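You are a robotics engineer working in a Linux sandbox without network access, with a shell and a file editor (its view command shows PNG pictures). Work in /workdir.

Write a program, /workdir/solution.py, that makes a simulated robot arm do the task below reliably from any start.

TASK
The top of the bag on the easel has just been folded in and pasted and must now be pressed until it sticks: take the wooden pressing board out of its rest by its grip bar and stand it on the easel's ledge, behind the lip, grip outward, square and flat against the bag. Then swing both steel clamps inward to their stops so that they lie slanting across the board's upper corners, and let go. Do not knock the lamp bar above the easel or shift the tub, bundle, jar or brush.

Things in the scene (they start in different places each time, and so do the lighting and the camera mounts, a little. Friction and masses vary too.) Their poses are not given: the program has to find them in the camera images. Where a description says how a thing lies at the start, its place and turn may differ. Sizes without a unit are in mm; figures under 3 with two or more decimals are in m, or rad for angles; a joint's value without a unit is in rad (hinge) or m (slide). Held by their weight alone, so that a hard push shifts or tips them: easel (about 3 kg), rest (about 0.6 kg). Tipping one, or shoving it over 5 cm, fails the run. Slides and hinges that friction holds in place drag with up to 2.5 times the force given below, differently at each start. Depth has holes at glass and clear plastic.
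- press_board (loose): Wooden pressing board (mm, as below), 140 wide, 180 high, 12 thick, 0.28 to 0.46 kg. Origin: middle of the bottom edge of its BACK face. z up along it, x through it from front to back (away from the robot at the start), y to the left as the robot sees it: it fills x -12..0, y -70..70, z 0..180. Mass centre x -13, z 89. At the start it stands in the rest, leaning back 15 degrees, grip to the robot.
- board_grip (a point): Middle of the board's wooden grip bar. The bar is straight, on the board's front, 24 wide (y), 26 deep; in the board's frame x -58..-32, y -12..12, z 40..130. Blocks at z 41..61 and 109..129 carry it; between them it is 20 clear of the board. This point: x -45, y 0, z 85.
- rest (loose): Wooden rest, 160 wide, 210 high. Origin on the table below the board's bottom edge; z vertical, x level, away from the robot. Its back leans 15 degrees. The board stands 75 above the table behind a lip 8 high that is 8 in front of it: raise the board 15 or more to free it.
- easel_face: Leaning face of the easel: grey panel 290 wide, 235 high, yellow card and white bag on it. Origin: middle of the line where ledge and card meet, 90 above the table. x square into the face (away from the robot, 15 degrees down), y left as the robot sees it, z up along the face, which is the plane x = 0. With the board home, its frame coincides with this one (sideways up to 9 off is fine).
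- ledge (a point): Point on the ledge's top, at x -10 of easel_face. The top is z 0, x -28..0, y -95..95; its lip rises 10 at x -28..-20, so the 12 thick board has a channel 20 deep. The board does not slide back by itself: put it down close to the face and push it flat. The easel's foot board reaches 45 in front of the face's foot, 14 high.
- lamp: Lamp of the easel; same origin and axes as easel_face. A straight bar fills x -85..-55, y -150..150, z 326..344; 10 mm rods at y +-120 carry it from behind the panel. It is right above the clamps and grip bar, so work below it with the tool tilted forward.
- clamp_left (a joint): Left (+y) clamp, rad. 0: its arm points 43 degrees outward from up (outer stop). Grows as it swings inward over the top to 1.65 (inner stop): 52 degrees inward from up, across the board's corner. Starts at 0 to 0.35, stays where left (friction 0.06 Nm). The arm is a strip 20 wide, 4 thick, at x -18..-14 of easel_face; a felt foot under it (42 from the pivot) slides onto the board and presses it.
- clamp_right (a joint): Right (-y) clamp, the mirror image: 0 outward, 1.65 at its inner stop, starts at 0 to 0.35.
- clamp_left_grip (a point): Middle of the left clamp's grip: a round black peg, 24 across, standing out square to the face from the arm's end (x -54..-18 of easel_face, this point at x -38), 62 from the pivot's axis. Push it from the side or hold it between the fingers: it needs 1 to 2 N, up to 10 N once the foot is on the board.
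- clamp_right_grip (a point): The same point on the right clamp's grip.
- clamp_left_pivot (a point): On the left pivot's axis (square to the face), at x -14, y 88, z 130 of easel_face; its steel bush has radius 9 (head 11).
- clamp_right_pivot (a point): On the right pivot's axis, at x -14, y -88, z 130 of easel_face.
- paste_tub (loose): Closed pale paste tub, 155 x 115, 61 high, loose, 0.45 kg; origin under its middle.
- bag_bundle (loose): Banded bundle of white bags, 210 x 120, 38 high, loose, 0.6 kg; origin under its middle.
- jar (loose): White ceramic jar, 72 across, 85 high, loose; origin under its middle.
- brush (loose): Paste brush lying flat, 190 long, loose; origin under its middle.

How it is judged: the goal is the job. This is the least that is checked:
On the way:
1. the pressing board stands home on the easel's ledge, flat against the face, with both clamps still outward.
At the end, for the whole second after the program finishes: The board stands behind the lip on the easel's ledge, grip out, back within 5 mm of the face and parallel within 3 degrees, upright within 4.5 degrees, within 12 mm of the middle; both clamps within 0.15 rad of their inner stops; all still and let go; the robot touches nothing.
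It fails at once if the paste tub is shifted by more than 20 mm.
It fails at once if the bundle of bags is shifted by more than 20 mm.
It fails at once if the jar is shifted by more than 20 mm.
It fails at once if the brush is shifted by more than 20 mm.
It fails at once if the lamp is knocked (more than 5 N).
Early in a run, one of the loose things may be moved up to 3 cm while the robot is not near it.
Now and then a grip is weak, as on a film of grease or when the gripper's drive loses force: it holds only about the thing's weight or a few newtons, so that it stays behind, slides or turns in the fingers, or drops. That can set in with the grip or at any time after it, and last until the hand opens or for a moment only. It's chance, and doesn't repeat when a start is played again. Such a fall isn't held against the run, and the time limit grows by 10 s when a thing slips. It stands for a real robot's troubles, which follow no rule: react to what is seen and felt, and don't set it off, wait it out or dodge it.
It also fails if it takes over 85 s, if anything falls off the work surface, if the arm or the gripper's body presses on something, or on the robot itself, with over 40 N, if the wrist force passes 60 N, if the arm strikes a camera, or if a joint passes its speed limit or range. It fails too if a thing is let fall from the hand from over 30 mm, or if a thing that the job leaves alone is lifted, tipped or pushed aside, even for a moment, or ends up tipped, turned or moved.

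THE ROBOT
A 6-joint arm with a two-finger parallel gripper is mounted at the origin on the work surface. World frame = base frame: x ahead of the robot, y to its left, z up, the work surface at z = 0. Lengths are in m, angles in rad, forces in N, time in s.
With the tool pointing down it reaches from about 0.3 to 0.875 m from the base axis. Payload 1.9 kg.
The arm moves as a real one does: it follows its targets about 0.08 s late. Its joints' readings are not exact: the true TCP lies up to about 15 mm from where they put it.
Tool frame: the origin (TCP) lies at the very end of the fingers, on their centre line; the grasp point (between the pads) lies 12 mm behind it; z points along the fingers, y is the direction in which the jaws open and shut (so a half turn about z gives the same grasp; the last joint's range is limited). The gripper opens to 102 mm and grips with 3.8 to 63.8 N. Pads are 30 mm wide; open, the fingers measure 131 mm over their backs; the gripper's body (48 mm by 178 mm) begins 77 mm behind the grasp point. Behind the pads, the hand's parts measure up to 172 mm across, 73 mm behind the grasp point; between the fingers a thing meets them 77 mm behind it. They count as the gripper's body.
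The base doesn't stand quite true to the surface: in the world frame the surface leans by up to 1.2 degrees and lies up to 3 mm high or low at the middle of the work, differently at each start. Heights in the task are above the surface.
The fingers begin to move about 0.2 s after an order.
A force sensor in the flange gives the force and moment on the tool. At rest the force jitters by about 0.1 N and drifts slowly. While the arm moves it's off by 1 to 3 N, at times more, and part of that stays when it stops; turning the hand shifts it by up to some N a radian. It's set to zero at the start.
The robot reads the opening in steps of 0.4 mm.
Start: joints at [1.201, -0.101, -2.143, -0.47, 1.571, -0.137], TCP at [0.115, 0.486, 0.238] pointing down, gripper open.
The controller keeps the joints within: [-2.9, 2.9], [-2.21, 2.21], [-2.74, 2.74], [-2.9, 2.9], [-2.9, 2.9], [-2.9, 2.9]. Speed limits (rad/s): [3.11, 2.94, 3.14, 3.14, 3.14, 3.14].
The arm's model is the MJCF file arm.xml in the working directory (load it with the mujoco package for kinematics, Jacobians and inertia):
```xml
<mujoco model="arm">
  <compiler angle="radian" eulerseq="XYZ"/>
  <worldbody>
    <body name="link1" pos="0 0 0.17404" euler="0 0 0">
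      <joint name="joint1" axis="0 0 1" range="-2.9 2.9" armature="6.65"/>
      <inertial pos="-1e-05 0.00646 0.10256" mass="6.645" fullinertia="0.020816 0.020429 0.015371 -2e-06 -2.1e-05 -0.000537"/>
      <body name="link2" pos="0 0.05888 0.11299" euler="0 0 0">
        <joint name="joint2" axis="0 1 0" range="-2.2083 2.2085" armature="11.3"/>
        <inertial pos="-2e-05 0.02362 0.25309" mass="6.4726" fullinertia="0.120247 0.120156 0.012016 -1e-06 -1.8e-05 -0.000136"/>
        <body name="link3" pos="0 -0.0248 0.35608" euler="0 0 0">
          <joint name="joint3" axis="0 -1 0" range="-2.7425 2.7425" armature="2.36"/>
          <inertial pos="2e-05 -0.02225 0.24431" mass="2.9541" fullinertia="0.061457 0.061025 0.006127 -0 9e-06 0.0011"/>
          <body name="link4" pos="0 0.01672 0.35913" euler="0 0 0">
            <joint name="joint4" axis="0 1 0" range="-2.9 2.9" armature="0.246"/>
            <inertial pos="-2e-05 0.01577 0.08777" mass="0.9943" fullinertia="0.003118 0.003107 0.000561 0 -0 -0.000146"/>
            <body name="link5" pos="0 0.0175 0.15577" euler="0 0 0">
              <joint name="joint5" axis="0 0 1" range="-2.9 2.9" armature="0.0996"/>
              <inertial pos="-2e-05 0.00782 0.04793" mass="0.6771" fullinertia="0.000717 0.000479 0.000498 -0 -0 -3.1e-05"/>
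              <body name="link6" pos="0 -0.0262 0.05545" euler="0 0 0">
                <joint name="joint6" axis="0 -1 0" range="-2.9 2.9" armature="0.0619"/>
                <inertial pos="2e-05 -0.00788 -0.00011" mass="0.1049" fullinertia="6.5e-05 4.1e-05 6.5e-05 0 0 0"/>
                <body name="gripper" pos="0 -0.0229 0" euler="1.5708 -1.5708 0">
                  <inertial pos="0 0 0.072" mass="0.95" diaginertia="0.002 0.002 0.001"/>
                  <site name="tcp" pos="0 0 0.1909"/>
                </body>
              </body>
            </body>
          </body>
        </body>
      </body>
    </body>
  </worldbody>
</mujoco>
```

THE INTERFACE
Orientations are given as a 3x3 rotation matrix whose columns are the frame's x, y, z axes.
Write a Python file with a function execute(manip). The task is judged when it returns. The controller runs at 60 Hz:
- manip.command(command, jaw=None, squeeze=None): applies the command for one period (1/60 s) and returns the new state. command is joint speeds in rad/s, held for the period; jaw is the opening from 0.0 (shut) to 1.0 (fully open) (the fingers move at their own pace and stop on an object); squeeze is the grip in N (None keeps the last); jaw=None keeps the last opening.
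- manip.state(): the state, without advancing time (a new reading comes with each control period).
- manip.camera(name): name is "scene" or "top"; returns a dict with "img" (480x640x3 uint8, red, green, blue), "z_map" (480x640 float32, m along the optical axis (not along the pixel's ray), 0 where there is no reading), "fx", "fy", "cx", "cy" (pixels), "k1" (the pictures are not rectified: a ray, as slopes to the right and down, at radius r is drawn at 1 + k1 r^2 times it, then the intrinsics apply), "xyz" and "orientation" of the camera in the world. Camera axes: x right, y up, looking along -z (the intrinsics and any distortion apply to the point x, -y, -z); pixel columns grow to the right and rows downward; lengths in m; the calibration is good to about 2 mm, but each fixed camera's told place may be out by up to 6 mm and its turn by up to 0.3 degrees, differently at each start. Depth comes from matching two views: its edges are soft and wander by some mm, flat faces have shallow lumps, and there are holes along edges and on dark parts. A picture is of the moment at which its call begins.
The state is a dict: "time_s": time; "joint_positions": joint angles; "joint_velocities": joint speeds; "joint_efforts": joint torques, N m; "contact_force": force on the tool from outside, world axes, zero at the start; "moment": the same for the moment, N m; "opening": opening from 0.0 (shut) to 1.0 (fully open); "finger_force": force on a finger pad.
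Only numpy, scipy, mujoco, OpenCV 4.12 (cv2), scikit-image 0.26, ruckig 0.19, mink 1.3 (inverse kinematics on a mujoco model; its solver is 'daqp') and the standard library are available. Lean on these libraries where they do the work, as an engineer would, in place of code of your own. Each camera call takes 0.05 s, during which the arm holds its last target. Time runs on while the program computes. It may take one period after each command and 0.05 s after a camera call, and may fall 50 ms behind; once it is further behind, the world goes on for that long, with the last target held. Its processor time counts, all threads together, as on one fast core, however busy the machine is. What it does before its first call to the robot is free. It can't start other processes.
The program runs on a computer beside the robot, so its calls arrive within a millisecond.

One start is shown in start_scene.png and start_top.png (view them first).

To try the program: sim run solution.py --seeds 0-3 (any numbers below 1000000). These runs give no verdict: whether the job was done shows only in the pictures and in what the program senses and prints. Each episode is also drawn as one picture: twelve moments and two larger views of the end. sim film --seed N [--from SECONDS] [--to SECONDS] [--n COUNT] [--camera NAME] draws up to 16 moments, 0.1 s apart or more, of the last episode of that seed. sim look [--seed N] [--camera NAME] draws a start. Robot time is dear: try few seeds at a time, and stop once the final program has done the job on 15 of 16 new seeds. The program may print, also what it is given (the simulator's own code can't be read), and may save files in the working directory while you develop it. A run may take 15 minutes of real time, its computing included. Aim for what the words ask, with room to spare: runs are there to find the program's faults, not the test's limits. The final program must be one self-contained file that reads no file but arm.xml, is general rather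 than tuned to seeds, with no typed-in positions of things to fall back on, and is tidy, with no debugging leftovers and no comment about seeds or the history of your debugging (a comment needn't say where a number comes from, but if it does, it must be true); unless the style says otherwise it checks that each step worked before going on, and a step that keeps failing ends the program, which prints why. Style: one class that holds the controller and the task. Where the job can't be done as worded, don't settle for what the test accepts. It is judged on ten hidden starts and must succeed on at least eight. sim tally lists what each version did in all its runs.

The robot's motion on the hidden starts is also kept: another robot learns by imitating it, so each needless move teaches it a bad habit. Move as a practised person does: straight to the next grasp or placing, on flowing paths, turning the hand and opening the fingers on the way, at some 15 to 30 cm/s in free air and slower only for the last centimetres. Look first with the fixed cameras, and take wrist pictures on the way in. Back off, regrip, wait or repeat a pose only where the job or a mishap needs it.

```bash
cd /workdir; ls -la; cat arm.xml | head -5; sim --help; nproc
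```

View /workdir/start_scene.png

View /workdir/start_top.png

```text
total 884
drwxr-xr-x  3 agent agent   4096 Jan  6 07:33 .
drwxr-xr-x 23 root  root    4096 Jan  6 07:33 ..
-rw-r--r--  1 agent agent   2091 Jan  1  1970 arm.xml
drwxr-xr-x  2 agent agent   4096 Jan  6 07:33 pics
-rw-r--r--  1 agent agent 450777 Jan  1  1970 start_scene.png
-rw-r--r--  1 agent agent 430753 Jan  1  1970 start_top.png
<mujoco model="arm">
  <compiler angle="radian" eulerseq="XYZ"/>
  <worldbody>
    <body name="link1" pos="0 0 0.17404" euler="0 0 0">
      <joint name="joint1" axis="0 0 1" range="-2.9 2.9" armature="6.65"/>
usage: sim [-h] {run,look,film,tally} ...

positional arguments:
  {run,look,film,tally}

options:
  -h, --help            show this help message and exit
4
```

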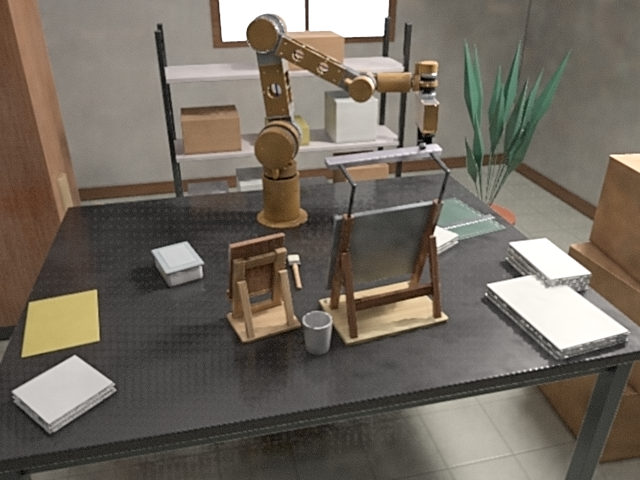

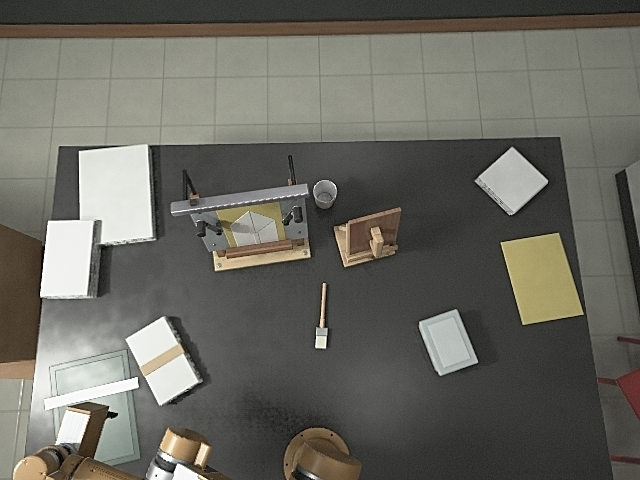

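```bash
cd /workdir; for c in run look film tally; do sim $c --help; done; ls pics; for s in 1 2 3 4; do sim look --seed $s; done; ls pics; python -c "import mujoco,sys;print(mujoco.__version__,sys.version)"; python -c "import matplotlib"
```

```text
usage: sim run [-h] [--seeds SEEDS] [--film] program

positional arguments:
  program

options:
  -h, --help     show this help message and exit
  --seeds SEEDS
  --film
usage: sim look [-h] [--seed SEED] [--camera CAMERA]

options:
  -h, --help       show this help message and exit
  --seed SEED
  --camera CAMERA
usage: sim film [-h] [--seed SEED] [--from START] [--to STOP] [--n N]
                [--camera CAMERA]

options:
  -h, --help       show this help message and exit
  --seed SEED
  --from START
  --to STOP
  --n N
  --camera CAMERA
usage: sim tally [-h] [program]

positional arguments:
  program

options:
  -h, --help  show this help message and exit
picture: /workdir/pics/look_1.png
picture: /workdir/pics/look_2.png
picture: /workdir/pics/look_3.png
picture: /workdir/pics/look_4.png
look_1.png
look_2.png
look_3.png
look_4.png
3.10.0 3.13.15 (main, Aug  5 2026, 12:25:43) [GCC 15.3.0]
Traceback (most recent call last):
  File "<string>", line 1, in <module>
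    import matplotlib
ModuleNotFoundError: No module named 'matplotlib'
```

View /workdir/pics/look_1.png

View /workdir/pics/look_2.png

View /workdir/pics/look_3.png

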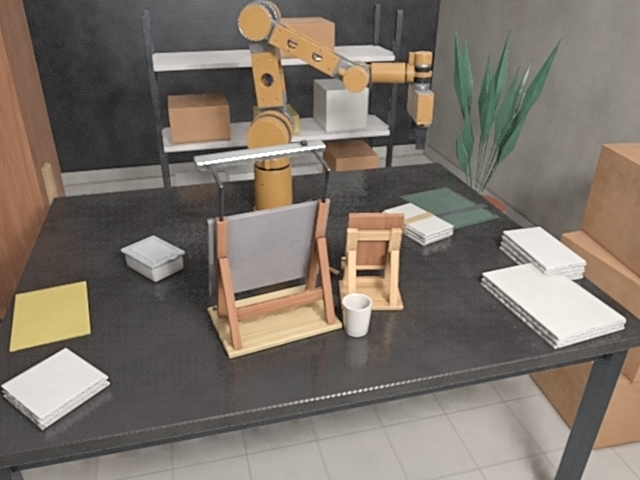

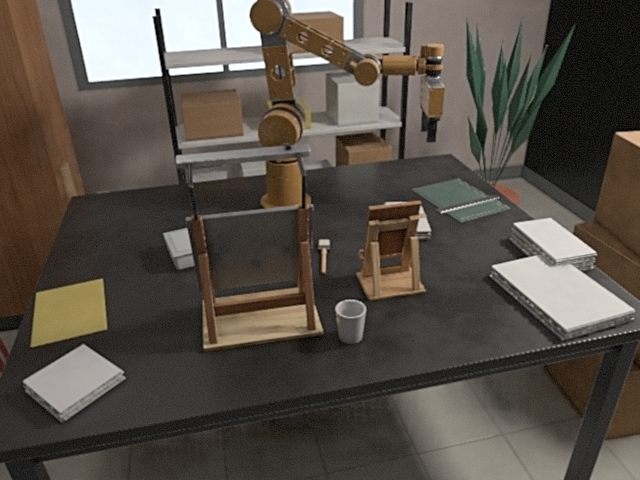

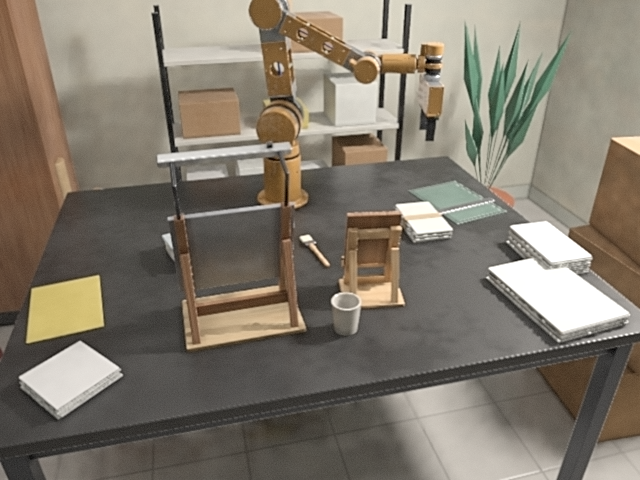

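```bash
cd /workdir; mkdir -p data; cat > cap.py <<'E'
import pickle, os, numpy as np
def execute(manip):
    d={}
    for k in range(2):
        for n in ("top","scene"):
            d[n+str(k)]=manip.camera(n)
    d['state']=manip.state()
    i=len(os.listdir('/workdir/data'))
    import time
    pickle.dump(d,open('/workdir/data/c_%d.pkl'%time.time_ns(),'wb'))
    for n in ("top0","scene0"):
        print({k:v for k,v in d[n].items() if k not in('img','z_map')})
    print(d['state'])
E
time sim run cap.py --seeds 0; for s in 1 2 3 4 5 6 7; do sim run cap.py --seeds $s >/dev/null; done; ls data; sim tally
```

```text
seed 0: ran (1.5 s)
  peaks (forces smoothed over 0.04 s; joint_speed as a share of its limit): {'wrist_N': 0.02, 'joint_speed': 0.0}
  printed:
    {'fx': 481.1286584687766, 'fy': 481.1286584687766, 'cx': 311.4831149508018, 'cy': 242.624583646046, 'k1': 0.03413204772909021, 'xyz': array([ 0.29326374, -0.02210429,  1.41168655]), 'orientation': array([[-0.02255016,  0.97436381, -0.22384516],
           [-0.99965636, -0.02496913, -0.00798145],
           [-0.01336605,  0.22358825,  0.97459204]])}
    {'fx': 539.3721662380214, 'fy': 539.3721662380214, 'cx': 316.0743126900009, 'cy': 237.6249417181604, 'k1': -0.03124503294457745, 'xyz': array([ 1.76261478, -0.28852976,  0.87110386]), 'orientation': array([[ 0.22902358, -0.48125459,  0.84613369],
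           [ 0.97328611,  0.09874869, -0.20727483],
           [ 0.01619737,  0.87100099,  0.49101418]])}
    {'time_s': 0.2, 'joint_positions': array([ 1.20098392, -0.10088797, -2.14342145, -0.4697728 ,  1.57078463,
           -0.13699291]), 'joint_velocities': array([ 0.00052912,  0.00030662,  0.0008855 , -0.00047909,  0.00082978,
            0.00024881]), 'joint_efforts': array([ 1.07414043e-02, -1.58560511e+01,  1.93250543e+01, -4.50045453e+00,
           -6.02265623e-03, -5.73615190e-03]), 'contact_force': array([-0.21520326, -0.05131722, -0.26397838]), 'moment': array([0.00374368, 0.01480669, 0.00156592]), 'finger_force': 0.0, 'opening': 0.9999215378579835}
1 run
c_1799220820178620215.pkl
c_1799220822547486894.pkl
c_1799220824952137078.pkl
c_1799220827246765767.pkl
c_1799220829978374277.pkl
c_1799220832845073049.pkl
c_1799220835662775698.pkl
c_1799220838556037839.pkl
version 1, cap.py: 8 runs, on seeds 0-7; peak wrist force 0 N, highest fall 0 mm, largest shift of a thing to be left alone 0 mm
The program as it stands hasn't run.

real	0m3.051s
user	0m0.025s
sys	0m0.010s
```

```bash
cd /workdir; cat > util.py <<'E'
import pickle,glob,numpy as np,cv2
D=[pickle.load(open(f,'rb')) for f in sorted(glob.glob('/workdir/data/c_*'))]
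def cloud(c):
    v,u=np.mgrid[:480,:640]
    x=(u-c['cx'])/c['fx'];y=(v-c['cy'])/c['fy']
    a,b=x.copy(),y.copy()
    for _ in range(5):
        s=1+c['k1']*(a*a+b*b);a=x/s;b=y/s
    z=c['z_map']
    P=np.stack([a*z,-b*z,-z],-1)@np.array(c['orientation']).T+c['xyz']
    P[z==0]=np.nan
    return P
E
cat > v.py <<'E'
from util import *
rows=[]
for d in D:
    c=d['top0'];rows.append(cv2.resize(c['img'][130:330,130:470,::-1],None,fx=2,fy=2,interpolation=cv2.INTER_CUBIC))
cv2.imwrite('pics/a.png',np.vstack([np.hstack(rows[i:i+2]) for i in range(0,8,2)]))
c=D[0]['top0'];P=cloud(c)
h=cv2.applyColorMap(np.clip(np.nan_to_num(P[...,2],nan=0)/.45*255+10,0,255).astype('u1'),cv2.COLORMAP_TURBO);h[c['z_map']==0]=0
f=lambda a:cv2.resize(a[140:290,160:420],None,fx=5,fy=5,interpolation=cv2.INTER_NEAREST)
cv2.imwrite('pics/b.png',np.vstack([f(c['img'][...,::-1]),f(h)]))
E
python v.py
```

View /workdir/pics/a.png

View /workdir/pics/b.png

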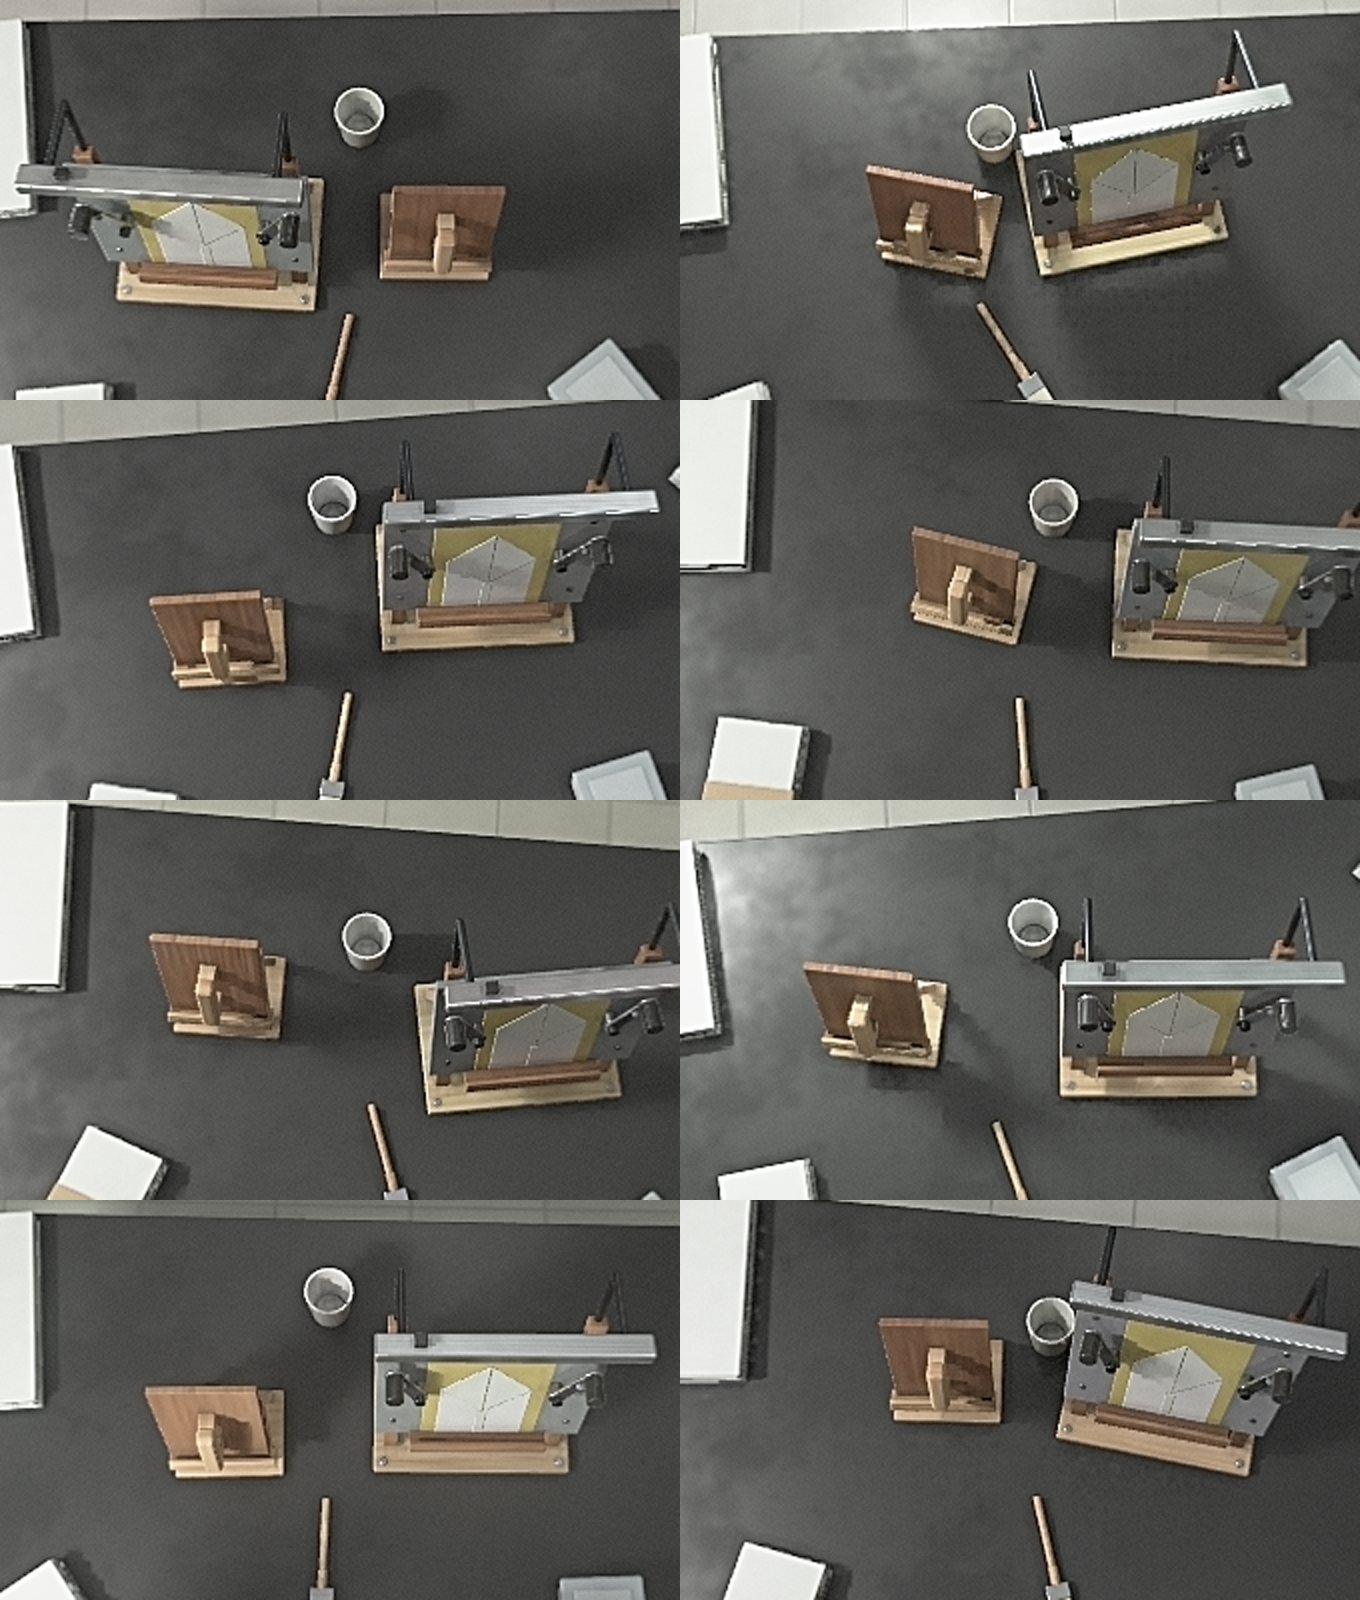

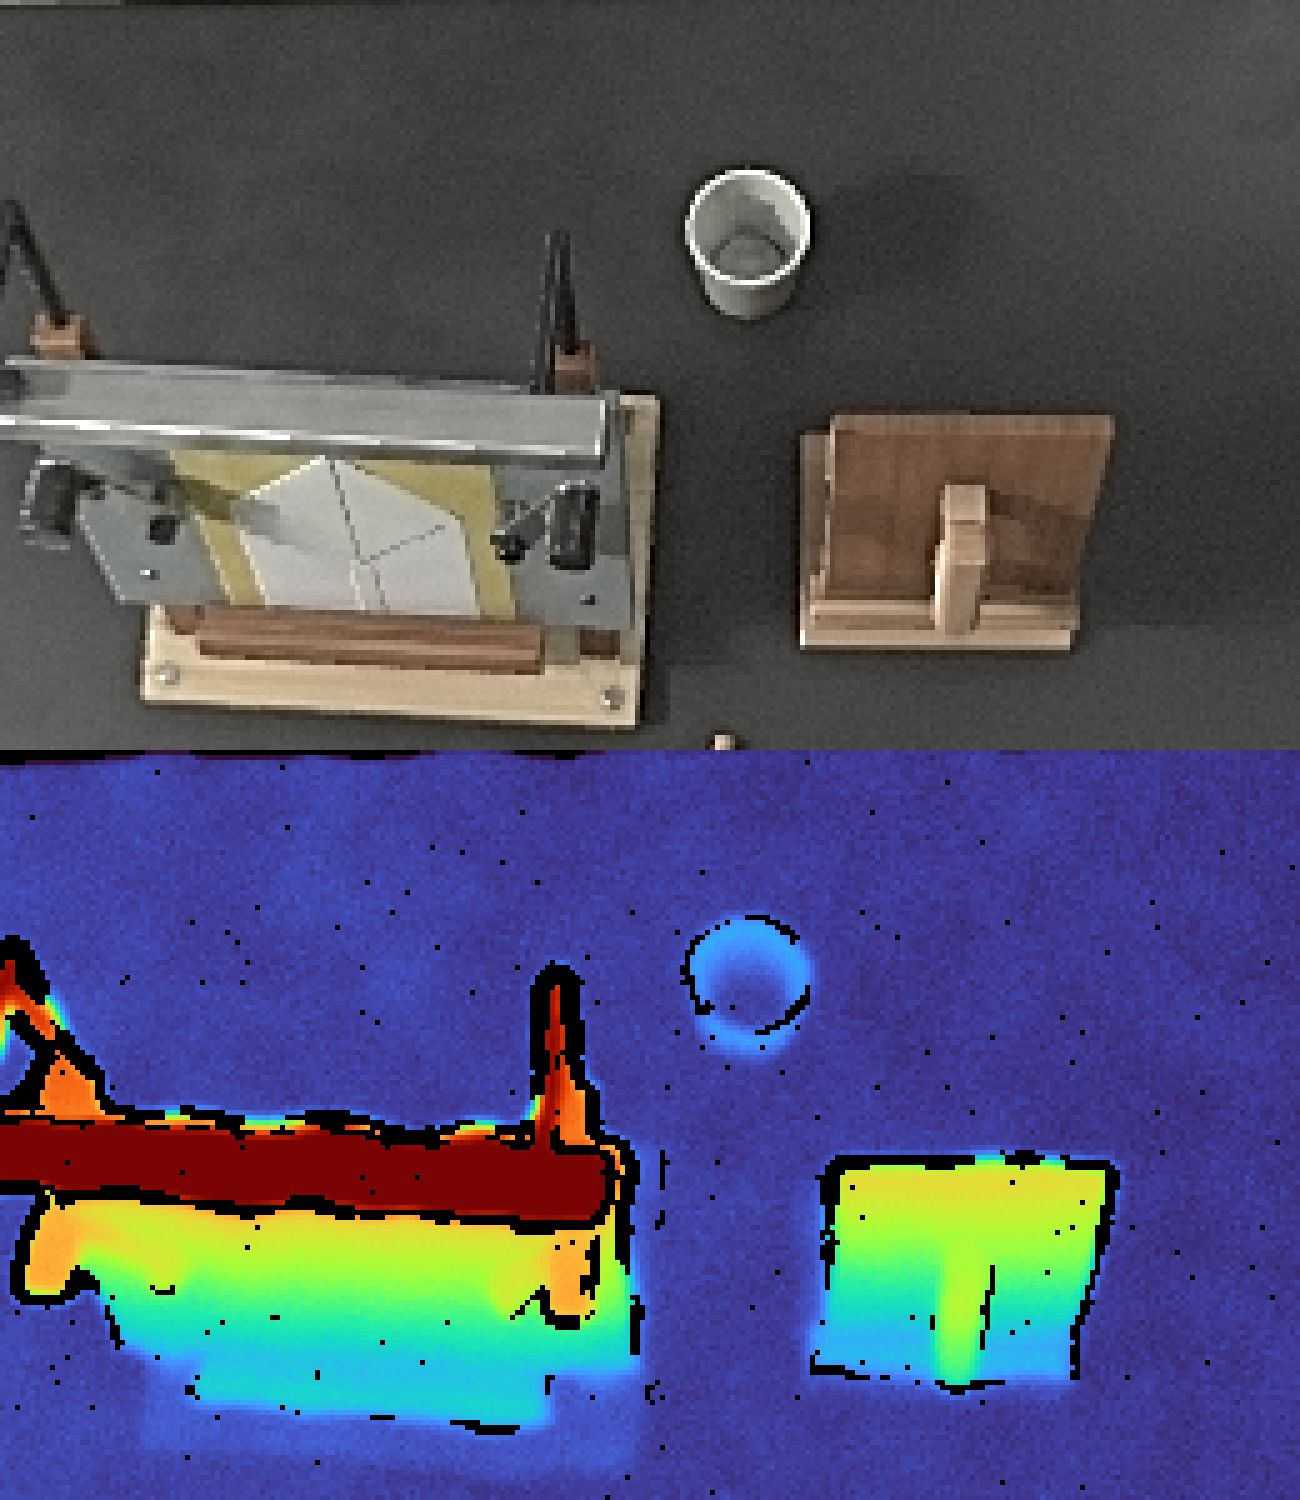

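```bash
cd /workdir; cat > v2.py <<'E'
from util import *
from scipy import ndimage as ni
for d in D:
    c=d['top0'];P=cloud(c)
    Q=P[::3,::3].reshape(-1,3);Q=Q[(abs(Q[:,2])<.03)&(Q[:,0]>.2)&(Q[:,0]<.9)&(abs(Q[:,1])<.5)]
    A=np.c_[Q[:,:2],np.ones(len(Q))];k=np.ones(len(Q),bool)
    for t in(.015,.008,.005,.004):
        w=np.linalg.lstsq(A[k],Q[k,2],rcond=None)[0];r=Q[:,2]-A@w;k=abs(r)<t
    H=P[...,2]-P[...,0]*w[0]-P[...,1]*w[1]-w[2]
    dz=(c['z_map']-d['top1']['z_map'])[(abs(H)<.01)&(d['top1']['z_map']>0)]
    print('table',w.round(4),r[k].std().round(4),dz.std())
    for lo,hi in((.42,.46),(.22,.27)):
        L,n=ni.label((H>lo)&(H<hi))
        for i in range(1,n+1):
            p=P[L==i]
            if len(p)>100 and p[:,0].mean()>.35:
                print('  ',lo,len(p),[np.round(x,0) for x in cv2.minAreaRect((p[:,:2]*1000).astype('f4'))],np.median(H[L==i]).round(3))
E
python v2.py
```

```text
table [-0.001   0.0126  0.0095] 0.0021 0.004518197
   0.42 1616 [array([565., 198.]), array([294.,  35.]), np.float64(87.0)] 0.439
   0.22 487 [array([ 599., -121.]), array([132.,  30.]), np.float64(89.0)] 0.238
   0.22 752 [array([573., 205.]), array([244.,  35.]), np.float64(86.0)] 0.235
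table [-0.0187  0.0041  0.0125] 0.0021 0.004627943
   0.42 1441 [array([ 632., -121.]), array([ 34., 293.]), np.float64(9.0)] 0.438
   0.22 1140 [array([ 634., -119.]), array([ 55., 283.]), np.float64(9.0)] 0.244
   0.22 387 [array([623., 164.]), array([135.,  23.]), np.float64(76.0)] 0.236
table [ 0.0067  0.0146 -0.0033] 0.0022 0.0046608555
   0.42 1452 [array([ 638., -193.]), array([295.,  38.]), np.float64(87.0)] 0.44
   0.22 1350 [array([ 646., -189.]), array([288.,  59.]), np.float64(86.0)] 0.246
   0.22 435 [array([615., 190.]), array([134.,  25.]), np.float64(87.0)] 0.239
table [ 0.0187  0.0032 -0.0124] 0.0022 0.0046552597
   0.42 1586 [array([ 617., -232.]), array([ 39., 299.]), np.float64(2.0)] 0.441
   0.22 439 [array([632., 123.]), array([132.,  27.]), np.float64(79.0)] 0.239
   0.22 1109 [array([ 624., -220.]), array([264.,  58.]), np.float64(87.0)] 0.243
table [-0.0133 -0.0029  0.0109] 0.0021 0.004627165
   0.42 1488 [array([ 588., -226.]), array([ 39., 295.]), np.float64(10.0)] 0.439
   0.22 420 [array([651., 223.]), array([135.,  28.]), np.float64(89.0)] 0.237
   0.22 641 [array([ 588., -225.]), array([ 31., 233.]), np.float64(10.0)] 0.235
table [-0.0006  0.0182 -0.0021] 0.0021 0.004630026
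   0.42 1679 [array([ 550., -182.]), array([297.,  39.]), np.float64(83.0)] 0.44
   0.22 421 [array([640., 219.]), array([136.,  28.]), np.float64(78.0)] 0.237
   0.22 897 [array([ 552., -188.]), array([273.,  49.]), np.float64(85.0)] 0.239
table [-0.0135 -0.0005  0.0141] 0.0021 0.0045924867
   0.42 1512 [array([ 623., -174.]), array([295.,  42.]), np.float64(89.0)] 0.439
   0.22 1081 [array([ 624., -173.]), array([ 58., 291.]), np.float64(1.0)] 0.242
   0.22 444 [array([606., 195.]), array([ 21., 141.]), np.float64(2.0)] 0.237
table [ 0.0123  0.0159 -0.0102] 0.0021 0.004591194
   0.42 1529 [array([ 644., -163.]), array([300.,  45.]), np.float64(81.0)] 0.442
   0.22 1341 [array([ 656., -164.]), array([290.,  67.]), np.float64(83.0)] 0.246
   0.22 476 [array([673., 162.]), array([ 31., 129.]), np.float64(2.0)] 0.238
```

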